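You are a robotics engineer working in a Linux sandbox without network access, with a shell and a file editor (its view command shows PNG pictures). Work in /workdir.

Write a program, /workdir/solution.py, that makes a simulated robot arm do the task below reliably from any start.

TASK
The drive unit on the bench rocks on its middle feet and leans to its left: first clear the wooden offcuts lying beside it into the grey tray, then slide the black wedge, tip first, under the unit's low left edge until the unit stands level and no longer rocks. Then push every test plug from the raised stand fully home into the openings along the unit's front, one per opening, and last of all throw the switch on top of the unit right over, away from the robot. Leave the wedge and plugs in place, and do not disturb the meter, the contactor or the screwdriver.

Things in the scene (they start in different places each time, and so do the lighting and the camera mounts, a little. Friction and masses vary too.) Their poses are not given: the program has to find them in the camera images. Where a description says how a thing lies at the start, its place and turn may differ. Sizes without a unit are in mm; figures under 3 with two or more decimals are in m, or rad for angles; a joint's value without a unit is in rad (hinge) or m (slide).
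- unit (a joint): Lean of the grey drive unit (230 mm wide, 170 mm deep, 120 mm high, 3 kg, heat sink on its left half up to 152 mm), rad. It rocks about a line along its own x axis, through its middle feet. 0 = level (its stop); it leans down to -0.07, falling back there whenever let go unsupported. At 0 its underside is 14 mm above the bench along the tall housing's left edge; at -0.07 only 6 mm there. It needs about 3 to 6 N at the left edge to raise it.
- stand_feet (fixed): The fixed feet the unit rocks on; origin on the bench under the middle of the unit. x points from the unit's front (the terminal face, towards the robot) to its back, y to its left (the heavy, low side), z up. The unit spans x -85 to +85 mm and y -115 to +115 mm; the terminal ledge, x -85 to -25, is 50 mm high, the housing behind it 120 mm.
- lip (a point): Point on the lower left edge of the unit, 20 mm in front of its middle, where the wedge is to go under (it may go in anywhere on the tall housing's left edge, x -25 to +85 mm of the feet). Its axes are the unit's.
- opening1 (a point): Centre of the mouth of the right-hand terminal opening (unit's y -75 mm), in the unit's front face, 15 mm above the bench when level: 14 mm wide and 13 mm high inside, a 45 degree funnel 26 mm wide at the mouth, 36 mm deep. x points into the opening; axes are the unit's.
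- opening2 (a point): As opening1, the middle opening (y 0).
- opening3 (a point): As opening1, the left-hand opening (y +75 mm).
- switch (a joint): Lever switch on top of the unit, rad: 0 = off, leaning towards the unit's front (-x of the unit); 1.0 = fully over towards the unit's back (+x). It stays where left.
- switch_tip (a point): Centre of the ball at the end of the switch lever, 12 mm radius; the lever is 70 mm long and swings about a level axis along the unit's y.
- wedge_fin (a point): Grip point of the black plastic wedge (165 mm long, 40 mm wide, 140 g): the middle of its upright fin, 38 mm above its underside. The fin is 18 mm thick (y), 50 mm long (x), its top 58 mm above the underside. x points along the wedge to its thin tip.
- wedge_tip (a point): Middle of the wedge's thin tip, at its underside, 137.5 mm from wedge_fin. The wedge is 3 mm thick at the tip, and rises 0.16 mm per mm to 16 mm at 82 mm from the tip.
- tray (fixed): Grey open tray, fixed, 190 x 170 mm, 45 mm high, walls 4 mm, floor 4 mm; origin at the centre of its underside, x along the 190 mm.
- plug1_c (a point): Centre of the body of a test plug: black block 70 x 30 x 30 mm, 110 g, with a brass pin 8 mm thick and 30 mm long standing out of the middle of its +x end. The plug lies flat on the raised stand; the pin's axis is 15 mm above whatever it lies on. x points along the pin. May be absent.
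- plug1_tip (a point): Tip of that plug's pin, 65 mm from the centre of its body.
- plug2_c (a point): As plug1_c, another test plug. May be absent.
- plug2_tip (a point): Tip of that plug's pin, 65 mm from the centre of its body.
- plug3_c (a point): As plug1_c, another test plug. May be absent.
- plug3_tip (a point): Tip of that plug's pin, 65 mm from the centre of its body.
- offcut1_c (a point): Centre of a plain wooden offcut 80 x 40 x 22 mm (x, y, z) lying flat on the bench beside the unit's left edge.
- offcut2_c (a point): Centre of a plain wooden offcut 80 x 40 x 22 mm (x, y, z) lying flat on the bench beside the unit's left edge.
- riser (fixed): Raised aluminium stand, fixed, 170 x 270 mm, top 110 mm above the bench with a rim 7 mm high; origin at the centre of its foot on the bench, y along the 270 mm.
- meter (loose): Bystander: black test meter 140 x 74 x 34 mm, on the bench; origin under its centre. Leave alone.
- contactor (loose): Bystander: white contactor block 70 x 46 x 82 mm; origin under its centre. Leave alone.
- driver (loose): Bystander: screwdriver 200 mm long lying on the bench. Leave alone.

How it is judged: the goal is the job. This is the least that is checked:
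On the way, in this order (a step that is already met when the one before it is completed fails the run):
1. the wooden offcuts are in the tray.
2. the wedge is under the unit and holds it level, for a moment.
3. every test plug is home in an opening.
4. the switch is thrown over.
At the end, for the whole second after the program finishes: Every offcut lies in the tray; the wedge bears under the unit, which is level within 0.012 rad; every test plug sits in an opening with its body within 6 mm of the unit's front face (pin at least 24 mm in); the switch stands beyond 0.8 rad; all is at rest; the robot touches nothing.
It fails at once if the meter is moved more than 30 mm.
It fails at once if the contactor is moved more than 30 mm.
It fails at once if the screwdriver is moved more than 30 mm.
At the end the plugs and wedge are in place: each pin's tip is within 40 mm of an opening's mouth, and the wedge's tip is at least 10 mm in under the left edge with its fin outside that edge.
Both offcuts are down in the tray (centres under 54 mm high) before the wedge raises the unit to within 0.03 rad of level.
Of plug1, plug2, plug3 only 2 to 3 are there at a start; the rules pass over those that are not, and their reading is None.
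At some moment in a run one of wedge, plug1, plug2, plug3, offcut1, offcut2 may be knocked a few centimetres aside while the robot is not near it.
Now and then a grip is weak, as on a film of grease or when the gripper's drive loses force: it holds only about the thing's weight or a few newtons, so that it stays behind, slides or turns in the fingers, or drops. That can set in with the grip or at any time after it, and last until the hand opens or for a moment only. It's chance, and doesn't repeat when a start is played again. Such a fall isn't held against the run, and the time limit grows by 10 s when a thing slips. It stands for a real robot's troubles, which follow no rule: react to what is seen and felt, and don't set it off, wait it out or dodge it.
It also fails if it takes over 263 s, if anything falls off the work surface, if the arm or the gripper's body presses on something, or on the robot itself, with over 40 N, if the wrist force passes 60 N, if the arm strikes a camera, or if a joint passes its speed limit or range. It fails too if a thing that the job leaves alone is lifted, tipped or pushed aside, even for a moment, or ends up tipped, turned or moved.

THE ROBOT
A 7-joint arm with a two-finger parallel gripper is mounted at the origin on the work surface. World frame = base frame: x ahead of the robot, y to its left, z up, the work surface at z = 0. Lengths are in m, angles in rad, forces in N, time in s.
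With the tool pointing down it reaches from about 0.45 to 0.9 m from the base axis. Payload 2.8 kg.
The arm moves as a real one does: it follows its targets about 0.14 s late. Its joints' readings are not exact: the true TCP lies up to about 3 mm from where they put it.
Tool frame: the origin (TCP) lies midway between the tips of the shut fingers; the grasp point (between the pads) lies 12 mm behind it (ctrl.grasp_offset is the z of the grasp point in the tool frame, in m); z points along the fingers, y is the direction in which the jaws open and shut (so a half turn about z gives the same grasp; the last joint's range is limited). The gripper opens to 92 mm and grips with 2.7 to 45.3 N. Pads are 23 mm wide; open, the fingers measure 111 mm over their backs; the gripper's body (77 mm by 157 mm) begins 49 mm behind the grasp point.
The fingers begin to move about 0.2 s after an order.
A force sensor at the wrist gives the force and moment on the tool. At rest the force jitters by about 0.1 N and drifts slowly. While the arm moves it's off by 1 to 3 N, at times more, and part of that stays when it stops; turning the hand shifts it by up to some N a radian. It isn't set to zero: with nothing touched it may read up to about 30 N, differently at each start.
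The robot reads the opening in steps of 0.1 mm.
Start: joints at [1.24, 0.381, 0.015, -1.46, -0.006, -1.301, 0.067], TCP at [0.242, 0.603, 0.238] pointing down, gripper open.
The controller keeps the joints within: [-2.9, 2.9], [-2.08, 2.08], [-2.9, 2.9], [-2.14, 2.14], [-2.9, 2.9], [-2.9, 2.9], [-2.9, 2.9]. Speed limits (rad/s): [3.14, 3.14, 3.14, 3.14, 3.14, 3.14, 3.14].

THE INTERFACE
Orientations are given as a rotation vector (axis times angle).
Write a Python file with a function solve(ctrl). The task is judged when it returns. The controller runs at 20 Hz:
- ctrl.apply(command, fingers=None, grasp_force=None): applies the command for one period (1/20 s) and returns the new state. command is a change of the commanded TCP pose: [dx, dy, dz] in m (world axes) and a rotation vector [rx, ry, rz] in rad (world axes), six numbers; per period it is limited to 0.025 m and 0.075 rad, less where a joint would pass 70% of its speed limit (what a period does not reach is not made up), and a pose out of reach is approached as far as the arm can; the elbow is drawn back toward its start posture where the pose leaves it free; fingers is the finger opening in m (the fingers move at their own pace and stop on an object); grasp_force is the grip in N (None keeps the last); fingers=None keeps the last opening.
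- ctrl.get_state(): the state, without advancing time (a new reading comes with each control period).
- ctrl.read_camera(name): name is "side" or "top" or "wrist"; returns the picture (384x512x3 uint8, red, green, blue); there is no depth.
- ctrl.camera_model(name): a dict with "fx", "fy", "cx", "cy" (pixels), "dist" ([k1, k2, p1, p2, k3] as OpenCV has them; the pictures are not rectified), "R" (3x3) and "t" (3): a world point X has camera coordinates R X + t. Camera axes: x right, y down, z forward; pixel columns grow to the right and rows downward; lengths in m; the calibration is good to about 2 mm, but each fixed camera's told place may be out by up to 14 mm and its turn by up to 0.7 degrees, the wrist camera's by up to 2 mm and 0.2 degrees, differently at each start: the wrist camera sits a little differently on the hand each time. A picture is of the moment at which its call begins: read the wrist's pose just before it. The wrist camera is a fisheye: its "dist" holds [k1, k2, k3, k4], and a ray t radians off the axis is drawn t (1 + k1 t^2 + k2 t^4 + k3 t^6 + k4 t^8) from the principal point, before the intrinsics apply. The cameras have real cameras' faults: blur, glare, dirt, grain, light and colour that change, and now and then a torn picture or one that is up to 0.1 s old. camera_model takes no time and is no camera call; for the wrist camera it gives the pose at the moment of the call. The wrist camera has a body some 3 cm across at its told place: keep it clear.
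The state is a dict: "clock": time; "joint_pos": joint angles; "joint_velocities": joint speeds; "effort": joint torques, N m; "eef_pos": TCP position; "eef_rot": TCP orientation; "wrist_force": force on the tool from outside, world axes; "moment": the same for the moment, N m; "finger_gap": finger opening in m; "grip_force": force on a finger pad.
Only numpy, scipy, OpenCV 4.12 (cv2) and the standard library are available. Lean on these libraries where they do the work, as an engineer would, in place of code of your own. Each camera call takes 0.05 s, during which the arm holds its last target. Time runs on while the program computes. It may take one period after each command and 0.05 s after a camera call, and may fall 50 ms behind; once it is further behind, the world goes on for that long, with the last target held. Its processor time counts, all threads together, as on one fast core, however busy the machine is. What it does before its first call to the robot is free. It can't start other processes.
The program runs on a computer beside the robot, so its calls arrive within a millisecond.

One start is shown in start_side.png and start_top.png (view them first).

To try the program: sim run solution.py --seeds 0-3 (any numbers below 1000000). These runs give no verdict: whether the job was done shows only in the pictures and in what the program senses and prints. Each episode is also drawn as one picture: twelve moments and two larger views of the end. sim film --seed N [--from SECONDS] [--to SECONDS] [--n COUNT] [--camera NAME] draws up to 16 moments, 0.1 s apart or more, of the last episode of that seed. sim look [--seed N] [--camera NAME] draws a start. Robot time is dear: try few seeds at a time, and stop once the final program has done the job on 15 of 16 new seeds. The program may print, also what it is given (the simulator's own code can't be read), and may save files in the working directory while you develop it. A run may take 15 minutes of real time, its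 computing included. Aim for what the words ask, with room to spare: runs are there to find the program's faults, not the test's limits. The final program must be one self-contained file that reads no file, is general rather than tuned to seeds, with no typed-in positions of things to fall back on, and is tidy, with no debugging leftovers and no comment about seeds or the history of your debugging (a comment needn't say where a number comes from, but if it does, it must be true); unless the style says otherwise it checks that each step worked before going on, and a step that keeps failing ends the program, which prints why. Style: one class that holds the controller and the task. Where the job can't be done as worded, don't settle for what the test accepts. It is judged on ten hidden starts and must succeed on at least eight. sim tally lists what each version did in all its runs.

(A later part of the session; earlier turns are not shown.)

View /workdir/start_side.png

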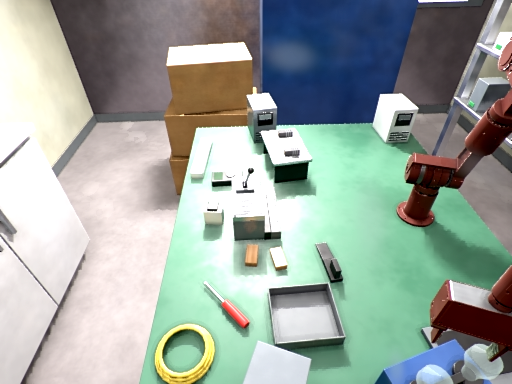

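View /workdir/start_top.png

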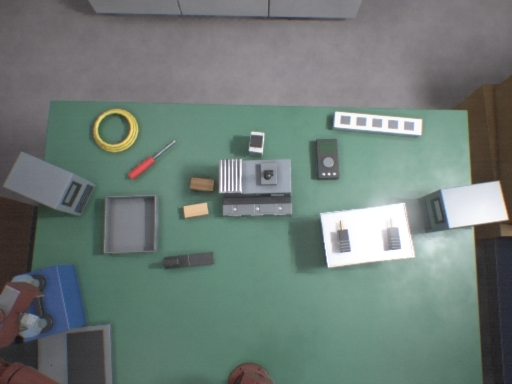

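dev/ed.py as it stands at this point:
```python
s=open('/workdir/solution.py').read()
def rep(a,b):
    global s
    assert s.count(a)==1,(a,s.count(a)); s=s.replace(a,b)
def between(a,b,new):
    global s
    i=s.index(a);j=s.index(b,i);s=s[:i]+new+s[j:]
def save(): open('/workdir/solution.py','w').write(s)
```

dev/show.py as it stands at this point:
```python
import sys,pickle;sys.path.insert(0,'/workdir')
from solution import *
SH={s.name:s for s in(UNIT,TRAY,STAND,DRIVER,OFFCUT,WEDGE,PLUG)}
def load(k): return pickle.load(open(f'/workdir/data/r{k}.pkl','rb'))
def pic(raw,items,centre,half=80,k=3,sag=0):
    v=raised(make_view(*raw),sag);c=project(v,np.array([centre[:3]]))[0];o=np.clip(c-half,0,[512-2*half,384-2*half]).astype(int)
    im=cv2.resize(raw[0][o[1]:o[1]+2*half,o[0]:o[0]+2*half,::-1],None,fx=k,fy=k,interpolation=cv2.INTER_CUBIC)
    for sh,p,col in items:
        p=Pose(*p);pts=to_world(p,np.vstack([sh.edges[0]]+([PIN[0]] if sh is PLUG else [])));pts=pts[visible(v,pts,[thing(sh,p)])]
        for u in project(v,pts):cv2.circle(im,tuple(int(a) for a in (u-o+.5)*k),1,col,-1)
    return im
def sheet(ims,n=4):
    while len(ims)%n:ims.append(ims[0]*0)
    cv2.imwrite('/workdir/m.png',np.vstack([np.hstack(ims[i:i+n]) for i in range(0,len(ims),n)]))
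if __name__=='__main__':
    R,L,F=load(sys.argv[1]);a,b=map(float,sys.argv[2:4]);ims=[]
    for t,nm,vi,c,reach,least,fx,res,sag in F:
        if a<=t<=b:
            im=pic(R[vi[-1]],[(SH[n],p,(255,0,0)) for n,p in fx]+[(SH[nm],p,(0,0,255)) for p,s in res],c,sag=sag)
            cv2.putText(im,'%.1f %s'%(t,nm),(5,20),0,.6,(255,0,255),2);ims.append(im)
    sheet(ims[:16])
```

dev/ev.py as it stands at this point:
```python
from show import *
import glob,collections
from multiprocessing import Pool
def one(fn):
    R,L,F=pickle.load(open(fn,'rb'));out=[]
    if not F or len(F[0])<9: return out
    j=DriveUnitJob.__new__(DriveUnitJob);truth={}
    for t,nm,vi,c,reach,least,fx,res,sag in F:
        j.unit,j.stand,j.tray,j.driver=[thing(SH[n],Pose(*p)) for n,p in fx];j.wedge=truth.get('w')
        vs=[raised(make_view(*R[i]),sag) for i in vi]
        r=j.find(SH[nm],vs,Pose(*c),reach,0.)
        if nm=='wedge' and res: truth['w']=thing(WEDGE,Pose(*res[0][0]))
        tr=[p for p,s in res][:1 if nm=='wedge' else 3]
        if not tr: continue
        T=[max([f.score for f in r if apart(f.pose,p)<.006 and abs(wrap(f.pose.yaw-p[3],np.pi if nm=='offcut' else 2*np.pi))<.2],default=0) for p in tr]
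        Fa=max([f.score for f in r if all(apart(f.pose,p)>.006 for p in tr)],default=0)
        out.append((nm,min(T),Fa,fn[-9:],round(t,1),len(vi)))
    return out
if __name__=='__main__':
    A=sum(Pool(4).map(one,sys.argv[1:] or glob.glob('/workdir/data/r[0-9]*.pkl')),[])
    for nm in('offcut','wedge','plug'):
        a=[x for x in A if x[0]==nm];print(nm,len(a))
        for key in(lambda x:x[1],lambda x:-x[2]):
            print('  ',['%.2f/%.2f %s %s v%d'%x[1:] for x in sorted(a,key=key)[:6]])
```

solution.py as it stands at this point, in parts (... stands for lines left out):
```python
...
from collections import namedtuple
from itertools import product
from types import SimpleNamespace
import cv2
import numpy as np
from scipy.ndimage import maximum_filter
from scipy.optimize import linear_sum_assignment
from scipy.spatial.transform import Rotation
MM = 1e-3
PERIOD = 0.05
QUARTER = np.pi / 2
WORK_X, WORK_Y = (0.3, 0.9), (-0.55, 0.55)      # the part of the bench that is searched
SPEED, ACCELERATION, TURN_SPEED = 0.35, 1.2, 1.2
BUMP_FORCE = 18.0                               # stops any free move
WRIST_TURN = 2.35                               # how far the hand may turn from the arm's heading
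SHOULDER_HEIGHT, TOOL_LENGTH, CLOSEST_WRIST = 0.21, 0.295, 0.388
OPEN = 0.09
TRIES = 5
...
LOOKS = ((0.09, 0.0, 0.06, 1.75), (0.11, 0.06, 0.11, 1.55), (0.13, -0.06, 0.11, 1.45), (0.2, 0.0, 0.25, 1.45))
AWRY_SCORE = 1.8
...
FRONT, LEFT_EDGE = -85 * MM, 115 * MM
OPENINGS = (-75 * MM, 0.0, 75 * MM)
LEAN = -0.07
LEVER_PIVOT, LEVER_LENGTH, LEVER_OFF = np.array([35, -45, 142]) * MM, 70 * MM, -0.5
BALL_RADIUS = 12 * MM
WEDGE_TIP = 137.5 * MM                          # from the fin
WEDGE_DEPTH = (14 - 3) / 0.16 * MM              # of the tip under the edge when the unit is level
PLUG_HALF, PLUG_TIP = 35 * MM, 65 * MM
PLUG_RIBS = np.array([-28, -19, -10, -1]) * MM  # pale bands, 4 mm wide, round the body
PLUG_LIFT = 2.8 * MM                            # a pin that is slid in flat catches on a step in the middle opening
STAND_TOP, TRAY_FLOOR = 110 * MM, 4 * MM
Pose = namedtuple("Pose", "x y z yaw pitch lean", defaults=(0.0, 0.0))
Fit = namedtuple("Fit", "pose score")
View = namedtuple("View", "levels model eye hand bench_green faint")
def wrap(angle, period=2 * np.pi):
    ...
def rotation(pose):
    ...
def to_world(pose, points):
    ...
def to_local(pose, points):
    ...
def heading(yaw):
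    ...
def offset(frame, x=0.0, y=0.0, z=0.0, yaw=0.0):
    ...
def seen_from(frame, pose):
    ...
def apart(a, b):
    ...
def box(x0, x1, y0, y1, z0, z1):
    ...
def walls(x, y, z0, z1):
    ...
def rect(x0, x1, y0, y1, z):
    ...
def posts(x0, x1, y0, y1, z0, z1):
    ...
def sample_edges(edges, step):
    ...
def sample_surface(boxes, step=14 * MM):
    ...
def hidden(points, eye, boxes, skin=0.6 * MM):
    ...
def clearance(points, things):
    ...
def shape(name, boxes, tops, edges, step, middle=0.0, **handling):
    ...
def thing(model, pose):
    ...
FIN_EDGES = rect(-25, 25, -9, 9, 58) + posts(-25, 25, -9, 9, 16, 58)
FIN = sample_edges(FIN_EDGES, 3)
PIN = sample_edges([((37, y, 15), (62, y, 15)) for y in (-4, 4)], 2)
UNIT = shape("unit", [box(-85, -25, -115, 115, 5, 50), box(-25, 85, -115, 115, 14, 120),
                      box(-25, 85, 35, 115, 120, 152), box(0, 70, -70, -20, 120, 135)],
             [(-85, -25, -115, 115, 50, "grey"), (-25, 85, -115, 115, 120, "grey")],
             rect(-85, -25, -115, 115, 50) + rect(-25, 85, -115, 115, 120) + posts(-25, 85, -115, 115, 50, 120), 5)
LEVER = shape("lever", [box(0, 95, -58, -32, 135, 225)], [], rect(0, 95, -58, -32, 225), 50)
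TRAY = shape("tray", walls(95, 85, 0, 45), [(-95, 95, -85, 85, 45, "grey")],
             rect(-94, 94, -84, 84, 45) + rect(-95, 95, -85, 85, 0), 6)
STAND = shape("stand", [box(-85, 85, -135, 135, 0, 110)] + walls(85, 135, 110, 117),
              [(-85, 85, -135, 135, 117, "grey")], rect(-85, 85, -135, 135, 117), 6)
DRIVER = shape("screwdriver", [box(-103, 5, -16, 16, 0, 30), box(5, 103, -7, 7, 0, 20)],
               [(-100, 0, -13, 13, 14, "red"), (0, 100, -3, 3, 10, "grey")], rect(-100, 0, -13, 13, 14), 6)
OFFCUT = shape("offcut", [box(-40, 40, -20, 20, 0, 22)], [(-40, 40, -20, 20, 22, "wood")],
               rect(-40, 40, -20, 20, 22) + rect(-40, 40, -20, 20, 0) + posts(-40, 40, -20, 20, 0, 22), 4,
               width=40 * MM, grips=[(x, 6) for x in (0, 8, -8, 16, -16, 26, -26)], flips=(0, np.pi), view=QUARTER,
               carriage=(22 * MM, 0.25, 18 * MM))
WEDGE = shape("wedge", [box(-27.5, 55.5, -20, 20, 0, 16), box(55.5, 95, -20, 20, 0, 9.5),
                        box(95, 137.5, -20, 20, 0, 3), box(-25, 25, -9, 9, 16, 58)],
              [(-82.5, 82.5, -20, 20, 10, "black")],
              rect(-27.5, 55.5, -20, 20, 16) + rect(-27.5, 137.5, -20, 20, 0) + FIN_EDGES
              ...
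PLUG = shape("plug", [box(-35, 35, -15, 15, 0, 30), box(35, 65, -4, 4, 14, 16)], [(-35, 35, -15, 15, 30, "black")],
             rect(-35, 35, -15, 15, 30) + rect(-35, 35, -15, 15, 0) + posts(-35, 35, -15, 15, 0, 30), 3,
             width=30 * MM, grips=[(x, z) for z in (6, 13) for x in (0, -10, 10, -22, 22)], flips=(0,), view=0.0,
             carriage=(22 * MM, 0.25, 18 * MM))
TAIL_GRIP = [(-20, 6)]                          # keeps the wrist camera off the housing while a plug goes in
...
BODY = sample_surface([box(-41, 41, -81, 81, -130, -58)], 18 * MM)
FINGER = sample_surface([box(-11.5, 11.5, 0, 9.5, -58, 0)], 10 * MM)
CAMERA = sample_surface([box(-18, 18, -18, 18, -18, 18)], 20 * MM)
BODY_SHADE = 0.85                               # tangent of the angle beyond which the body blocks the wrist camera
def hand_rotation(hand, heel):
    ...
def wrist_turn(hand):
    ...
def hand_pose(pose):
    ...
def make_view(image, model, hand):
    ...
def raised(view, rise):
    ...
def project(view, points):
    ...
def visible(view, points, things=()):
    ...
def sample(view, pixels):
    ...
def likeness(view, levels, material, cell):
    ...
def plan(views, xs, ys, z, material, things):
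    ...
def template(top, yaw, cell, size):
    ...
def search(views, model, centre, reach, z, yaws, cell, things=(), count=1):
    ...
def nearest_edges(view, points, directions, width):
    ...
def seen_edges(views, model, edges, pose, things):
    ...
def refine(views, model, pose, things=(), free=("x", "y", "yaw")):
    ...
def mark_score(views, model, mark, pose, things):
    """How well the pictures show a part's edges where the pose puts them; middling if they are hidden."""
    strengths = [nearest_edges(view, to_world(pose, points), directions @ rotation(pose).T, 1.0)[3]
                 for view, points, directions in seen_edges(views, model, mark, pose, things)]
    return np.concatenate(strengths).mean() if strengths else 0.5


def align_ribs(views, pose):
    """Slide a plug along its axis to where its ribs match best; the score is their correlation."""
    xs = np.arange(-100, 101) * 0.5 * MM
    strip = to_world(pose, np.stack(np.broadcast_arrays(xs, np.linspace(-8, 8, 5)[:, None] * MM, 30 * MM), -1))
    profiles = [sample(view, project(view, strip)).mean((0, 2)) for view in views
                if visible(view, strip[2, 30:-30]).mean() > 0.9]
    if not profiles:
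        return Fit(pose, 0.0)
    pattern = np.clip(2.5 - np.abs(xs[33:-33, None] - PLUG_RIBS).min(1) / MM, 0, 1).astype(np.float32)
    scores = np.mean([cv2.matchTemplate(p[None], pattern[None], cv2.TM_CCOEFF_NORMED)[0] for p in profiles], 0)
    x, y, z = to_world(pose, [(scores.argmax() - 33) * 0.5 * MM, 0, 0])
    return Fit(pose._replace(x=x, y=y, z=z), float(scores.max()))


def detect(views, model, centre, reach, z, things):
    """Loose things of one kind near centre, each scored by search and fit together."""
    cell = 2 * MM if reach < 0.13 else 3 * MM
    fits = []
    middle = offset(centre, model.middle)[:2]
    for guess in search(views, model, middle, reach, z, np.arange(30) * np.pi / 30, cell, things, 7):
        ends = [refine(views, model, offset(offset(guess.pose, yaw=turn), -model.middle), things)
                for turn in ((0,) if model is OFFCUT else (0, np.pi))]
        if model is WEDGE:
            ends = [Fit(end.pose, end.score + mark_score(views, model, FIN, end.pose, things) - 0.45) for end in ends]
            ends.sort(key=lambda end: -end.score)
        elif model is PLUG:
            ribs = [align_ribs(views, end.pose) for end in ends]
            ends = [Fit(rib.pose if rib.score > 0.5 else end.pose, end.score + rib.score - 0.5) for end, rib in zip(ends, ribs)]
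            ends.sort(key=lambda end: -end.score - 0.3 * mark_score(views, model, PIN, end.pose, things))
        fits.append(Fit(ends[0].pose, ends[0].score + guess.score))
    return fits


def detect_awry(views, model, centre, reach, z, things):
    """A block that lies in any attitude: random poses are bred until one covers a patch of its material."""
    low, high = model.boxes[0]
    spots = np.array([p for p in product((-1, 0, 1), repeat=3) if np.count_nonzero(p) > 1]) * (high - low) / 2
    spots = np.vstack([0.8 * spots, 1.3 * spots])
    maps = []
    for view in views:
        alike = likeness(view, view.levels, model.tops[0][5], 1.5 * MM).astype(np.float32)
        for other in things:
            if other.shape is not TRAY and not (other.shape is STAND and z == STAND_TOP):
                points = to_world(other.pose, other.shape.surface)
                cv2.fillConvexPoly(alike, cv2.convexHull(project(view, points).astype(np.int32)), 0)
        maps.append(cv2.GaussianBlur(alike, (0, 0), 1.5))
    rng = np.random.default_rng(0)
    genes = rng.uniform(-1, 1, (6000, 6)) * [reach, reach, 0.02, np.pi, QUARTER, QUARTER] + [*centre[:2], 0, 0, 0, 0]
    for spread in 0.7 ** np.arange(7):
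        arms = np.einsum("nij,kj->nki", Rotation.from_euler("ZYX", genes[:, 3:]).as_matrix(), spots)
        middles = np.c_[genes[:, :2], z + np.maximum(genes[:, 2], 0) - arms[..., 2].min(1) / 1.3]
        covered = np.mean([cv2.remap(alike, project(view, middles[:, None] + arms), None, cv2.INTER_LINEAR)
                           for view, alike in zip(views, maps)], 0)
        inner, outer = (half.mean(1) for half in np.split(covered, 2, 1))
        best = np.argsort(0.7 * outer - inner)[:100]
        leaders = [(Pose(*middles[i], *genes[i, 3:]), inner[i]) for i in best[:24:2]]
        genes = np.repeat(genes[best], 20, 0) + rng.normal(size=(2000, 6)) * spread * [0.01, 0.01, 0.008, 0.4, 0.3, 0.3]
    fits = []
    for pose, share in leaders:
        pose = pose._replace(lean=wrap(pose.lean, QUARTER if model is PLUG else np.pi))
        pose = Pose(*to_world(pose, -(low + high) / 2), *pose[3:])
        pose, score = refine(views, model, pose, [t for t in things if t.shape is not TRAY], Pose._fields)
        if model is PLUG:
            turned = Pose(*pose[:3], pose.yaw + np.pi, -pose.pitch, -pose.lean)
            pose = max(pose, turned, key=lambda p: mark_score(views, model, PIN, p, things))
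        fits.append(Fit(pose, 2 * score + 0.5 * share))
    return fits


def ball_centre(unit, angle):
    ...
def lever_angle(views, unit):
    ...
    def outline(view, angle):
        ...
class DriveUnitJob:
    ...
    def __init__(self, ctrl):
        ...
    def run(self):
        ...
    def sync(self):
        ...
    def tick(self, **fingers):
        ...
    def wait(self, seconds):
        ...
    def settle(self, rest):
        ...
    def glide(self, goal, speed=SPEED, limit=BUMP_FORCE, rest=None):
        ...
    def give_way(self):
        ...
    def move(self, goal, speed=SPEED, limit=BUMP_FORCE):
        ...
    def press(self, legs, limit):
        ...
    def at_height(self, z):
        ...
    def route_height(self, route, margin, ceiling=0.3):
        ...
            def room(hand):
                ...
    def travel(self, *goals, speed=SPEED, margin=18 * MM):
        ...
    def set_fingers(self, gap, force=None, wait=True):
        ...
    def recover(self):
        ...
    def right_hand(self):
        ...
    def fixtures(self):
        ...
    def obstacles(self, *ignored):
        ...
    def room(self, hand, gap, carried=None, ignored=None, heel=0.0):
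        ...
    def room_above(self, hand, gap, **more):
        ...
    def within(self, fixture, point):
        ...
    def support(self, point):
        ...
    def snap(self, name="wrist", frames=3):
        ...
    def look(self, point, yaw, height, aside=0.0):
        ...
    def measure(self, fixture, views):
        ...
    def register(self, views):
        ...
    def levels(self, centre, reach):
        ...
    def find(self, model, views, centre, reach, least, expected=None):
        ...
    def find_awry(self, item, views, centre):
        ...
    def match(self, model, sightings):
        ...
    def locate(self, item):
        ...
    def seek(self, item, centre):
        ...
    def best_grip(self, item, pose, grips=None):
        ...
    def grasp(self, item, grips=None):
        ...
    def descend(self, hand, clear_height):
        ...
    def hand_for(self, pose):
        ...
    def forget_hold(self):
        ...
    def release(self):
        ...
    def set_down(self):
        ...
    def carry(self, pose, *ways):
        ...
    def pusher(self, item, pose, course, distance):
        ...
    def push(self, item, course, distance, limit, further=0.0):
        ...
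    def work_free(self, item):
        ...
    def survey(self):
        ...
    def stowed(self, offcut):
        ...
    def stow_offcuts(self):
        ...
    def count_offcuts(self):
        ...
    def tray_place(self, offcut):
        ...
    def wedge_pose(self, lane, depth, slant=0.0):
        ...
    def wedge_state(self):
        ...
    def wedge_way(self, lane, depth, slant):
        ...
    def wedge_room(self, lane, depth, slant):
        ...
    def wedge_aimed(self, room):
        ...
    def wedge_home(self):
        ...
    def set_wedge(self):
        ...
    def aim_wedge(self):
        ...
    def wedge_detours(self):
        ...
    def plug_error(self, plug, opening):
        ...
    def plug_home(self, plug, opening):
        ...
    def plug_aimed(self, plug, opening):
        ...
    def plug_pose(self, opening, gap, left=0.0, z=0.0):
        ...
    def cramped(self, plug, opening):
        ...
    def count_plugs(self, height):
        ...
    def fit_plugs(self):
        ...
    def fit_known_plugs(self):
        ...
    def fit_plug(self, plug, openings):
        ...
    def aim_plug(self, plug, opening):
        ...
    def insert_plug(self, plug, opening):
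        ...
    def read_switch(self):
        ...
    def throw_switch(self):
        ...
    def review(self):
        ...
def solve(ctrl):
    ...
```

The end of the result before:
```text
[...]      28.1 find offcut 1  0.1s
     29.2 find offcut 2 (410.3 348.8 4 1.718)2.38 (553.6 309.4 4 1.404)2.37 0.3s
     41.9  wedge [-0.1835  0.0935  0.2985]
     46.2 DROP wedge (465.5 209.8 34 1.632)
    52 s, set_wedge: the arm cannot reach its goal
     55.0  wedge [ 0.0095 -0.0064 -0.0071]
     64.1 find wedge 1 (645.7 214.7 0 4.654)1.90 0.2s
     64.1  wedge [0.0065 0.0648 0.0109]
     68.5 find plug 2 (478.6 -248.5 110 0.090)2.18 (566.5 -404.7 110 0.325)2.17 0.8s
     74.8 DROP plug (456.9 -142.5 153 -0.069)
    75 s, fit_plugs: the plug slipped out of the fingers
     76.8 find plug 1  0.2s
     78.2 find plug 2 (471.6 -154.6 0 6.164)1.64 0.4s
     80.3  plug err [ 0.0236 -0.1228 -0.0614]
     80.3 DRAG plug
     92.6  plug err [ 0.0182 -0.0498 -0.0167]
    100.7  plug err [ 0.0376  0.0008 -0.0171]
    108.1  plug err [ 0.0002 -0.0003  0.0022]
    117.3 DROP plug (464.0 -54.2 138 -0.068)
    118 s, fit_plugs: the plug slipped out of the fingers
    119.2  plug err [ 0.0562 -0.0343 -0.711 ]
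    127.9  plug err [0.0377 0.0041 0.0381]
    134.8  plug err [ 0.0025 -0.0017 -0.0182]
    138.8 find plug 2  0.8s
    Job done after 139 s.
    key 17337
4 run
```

```bash
cd /workdir/dev; python3 - <<'E'
from ed import *
between('''            ribs = [align_ribs''','''        fits.append(Fit(ends[0]''','''            ribs = [align_ribs(views, end.pose) for end in ends]    # one face has none
            ends = [Fit(rib.pose, end.score + rib.score - 0.55) if rib.score > 0.55 else end for end, rib in zip(ends, ribs)]
            ends.sort(key=lambda end: -end.score - pin_score(views, end.pose, things))
''')
rep("key=lambda p: mark_score(views, model, PIN, p, things))","key=lambda p: pin_score(views, p, things))")
rep('''def align_ribs''','''def pin_score(views, pose, things):
    """How well the pictures show a brass pin where a plug's pose puts it; middling if it is hidden."""
    axis = to_world(pose, np.linspace([42, 0, 16], [61, 0, 16], 10) * MM)
    brass = []
    for view in views:
        r, _, b = sample(view, project(view, axis[None]))[0].T
        brass.extend(np.clip((r - b) / 0.15, 0, 1)[visible(view, axis, [thing(PLUG, pose), *things])])
    return 0.5 * mark_score(views, PLUG, PIN, pose, things) + 0.5 * (np.mean(brass) if len(brass) > 3 else 0.5)


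def align_ribs''')
save()
E
cat > dbg.py <<'E'
from show import *
def job(fx):
    j=DriveUnitJob.__new__(DriveUnitJob);j.offcuts=[];j.plugs=[];j.wedge=None;j.camera=CAMERA+[.083,-.018,-.143];j.hand=np.array([.4,0,.1,0])
    j.unit,j.stand,j.tray,j.driver=[thing(SH[n],Pose(*p)) for n,p in fx];return j
R,L,F=load(78292)
for t,nm,vi,c,reach,least,fx,res,sag in F:
    if nm=='plug' and 80<t<135:
        vs=[raised(make_view(*R[i]),sag) for i in vi];j=job(fx)
        print(t,[(np.round(f.pose[:4],3),round(f.score,2),round(pin_score(vs,f.pose,j.fixtures()),2),round(pin_score(vs,offset(f.pose,yaw=np.pi),j.fixtures()),2)) for f in j.find(PLUG,vs,Pose(*c),reach,1.2)])
R,L,F=load(67339);t,nm,vi,c,reach,least,fx,res,sag=[f for f in F if len(f[7])==3][-1]
j=job(fx);j.plugs=[thing(PLUG,Pose(*p)) for p,s in res];item=j.plugs[2]
print(seen_from(j.stand.pose,item.pose),j.stand.pose)
for heel, shift, turn in product((0.0, 0.2, 0.35,.5), (0.0, 8 * MM), (QUARTER, -QUARTER)):
    h=np.array(offset(offset(item.pose, yaw=turn), shift, z=.021)[:4]);print(heel,shift,turn,round(wrist_turn(h),2),round(1e3*j.room_above(h,.088,ignored=item,heel=heel),1))
E
OMP_NUM_THREADS=1 python3 dbg.py;OMP_NUM_THREADS=1 python3 ev.py $(ls -t ../data/r[0-9]*.pkl | tail -n +5 | head -9)
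```

```text
81.3917 [(array([0.588, 0.169, 0.   , 1.648]), np.float64(1.39), np.float32(0.09), np.float32(0.04)), (array([0.427, 0.153, 0.   , 5.875]), np.float64(1.33), np.float32(0.76), np.float32(0.04))]
84.9917 [(array([0.427, 0.152, 0.   , 5.881]), np.float64(1.85), np.float32(0.74), np.float32(0.02))]
86.325 [(array([0.428, 0.152, 0.   , 5.867]), np.float64(1.84), np.float32(0.78), np.float32(0.03))]
94.5417 [(array([0.428, 0.064, 0.   , 0.079]), np.float64(2.02), np.float32(0.73), np.float32(0.01))]
109.7333 [(array([0.43 , 0.066, 0.   , 2.504]), np.float64(1.73), np.float32(0.68), np.float32(0.04))]
118.0333 [(array([0.429, 0.066, 0.   , 3.204]), np.float64(1.84), np.float32(0.72), np.float32(0.04))]
132.825 [(array([0.43 , 0.066, 0.   , 5.648]), np.float64(1.95), np.float32(0.83), np.float32(0.04))]
133.7083 [(array([0.43 , 0.066, 0.   , 5.66 ]), np.float64(1.89), np.float32(0.74), np.float32(0.03))]
Pose(x=np.float64(-0.05055146279185096), y=np.float64(0.14942286389839987), z=np.float64(0.0), yaw=np.float64(0.32030504074498367), pitch=0.0, lean=0.0) Pose(x=np.float64(0.4467016880197686), y=np.float64(-0.34974556253520833), z=0.0, yaw=np.float64(-0.03968104106042821), pitch=0.0, lean=-0.0)
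0.0 0.0 1.5707963267948966 2.31 -29.6
0.0 0.0 -1.5707963267948966 -0.83 -29.6
0.0 0.008 1.5707963267948966 2.3 -22.0
0.0 0.008 -1.5707963267948966 -0.82 -31.0
0.2 0.0 1.5707963267948966 2.31 -17.9
0.2 0.0 -1.5707963267948966 -0.83 -35.4
0.2 0.008 1.5707963267948966 2.3 -10.3
0.2 0.008 -1.5707963267948966 -0.82 -40.3
0.35 0.0 1.5707963267948966 2.31 -9.6
0.35 0.0 -1.5707963267948966 -0.83 -41.0
0.35 0.008 1.5707963267948966 2.3 -5.9
0.35 0.008 -1.5707963267948966 -0.82 -48.6
0.5 0.0 1.5707963267948966 2.31 -3.5
0.5 0.0 -1.5707963267948966 -0.83 -46.1
0.5 0.008 1.5707963267948966 2.3 4.1
0.5 0.008 -1.5707963267948966 -0.82 -52.2
offcut 45
   ['2.26/0.00 r9464.pkl 9.2 v3', '2.28/0.00 89303.pkl 9.4 v3', '2.33/0.00 98366.pkl 9.3 v3', '2.34/0.00 11703.pkl 9.4 v3', '2.35/0.00 19751.pkl 9.4 v3', '2.35/0.00 78296.pkl 9.3 v3']
   ['2.59/1.47 11703.pkl 32.9 v1', '2.49/1.28 19751.pkl 31.6 v1', '2.44/1.18 r9464.pkl 31.9 v1', '2.47/1.16 50684.pkl 31.5 v1', '2.50/1.14 r6157.pkl 31.3 v1', '2.52/1.11 98366.pkl 32.3 v1']
wedge 46
   ['1.56/1.11 11703.pkl 127.5 v2', '1.61/0.00 78296.pkl 126.4 v2', '1.74/0.00 19751.pkl 51.1 v1', '1.75/0.00 11703.pkl 55.2 v1', '1.81/1.15 19751.pkl 107.3 v1', '1.83/0.00 78296.pkl 9.3 v3']
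   ['1.85/1.23 98366.pkl 124.2 v1', '1.93/1.20 r6157.pkl 131.0 v2', '1.81/1.15 19751.pkl 107.3 v1', '1.95/1.13 50684.pkl 106.1 v1', '2.05/1.12 r9464.pkl 131.8 v1', '1.56/1.11 11703.pkl 127.5 v2']
plug 109
   ['1.61/0.00 11703.pkl 132.0 v1', '1.63/0.00 11703.pkl 130.5 v1', '1.67/0.00 11703.pkl 116.1 v1', '1.68/0.00 78296.pkl 129.5 v1', '1.71/0.00 11703.pkl 77.3 v1', '1.73/0.00 78296.pkl 107.9 v1']
   ['2.48/1.52 89303.pkl 60.1 v1', '1.90/1.50 11703.pkl 59.5 v2', '1.85/1.47 98366.pkl 57.5 v2', '1.83/1.46 19751.pkl 55.4 v2', '2.10/1.46 50684.pkl 57.0 v2', '2.07/1.43 89303.pkl 58.1 v2']
```

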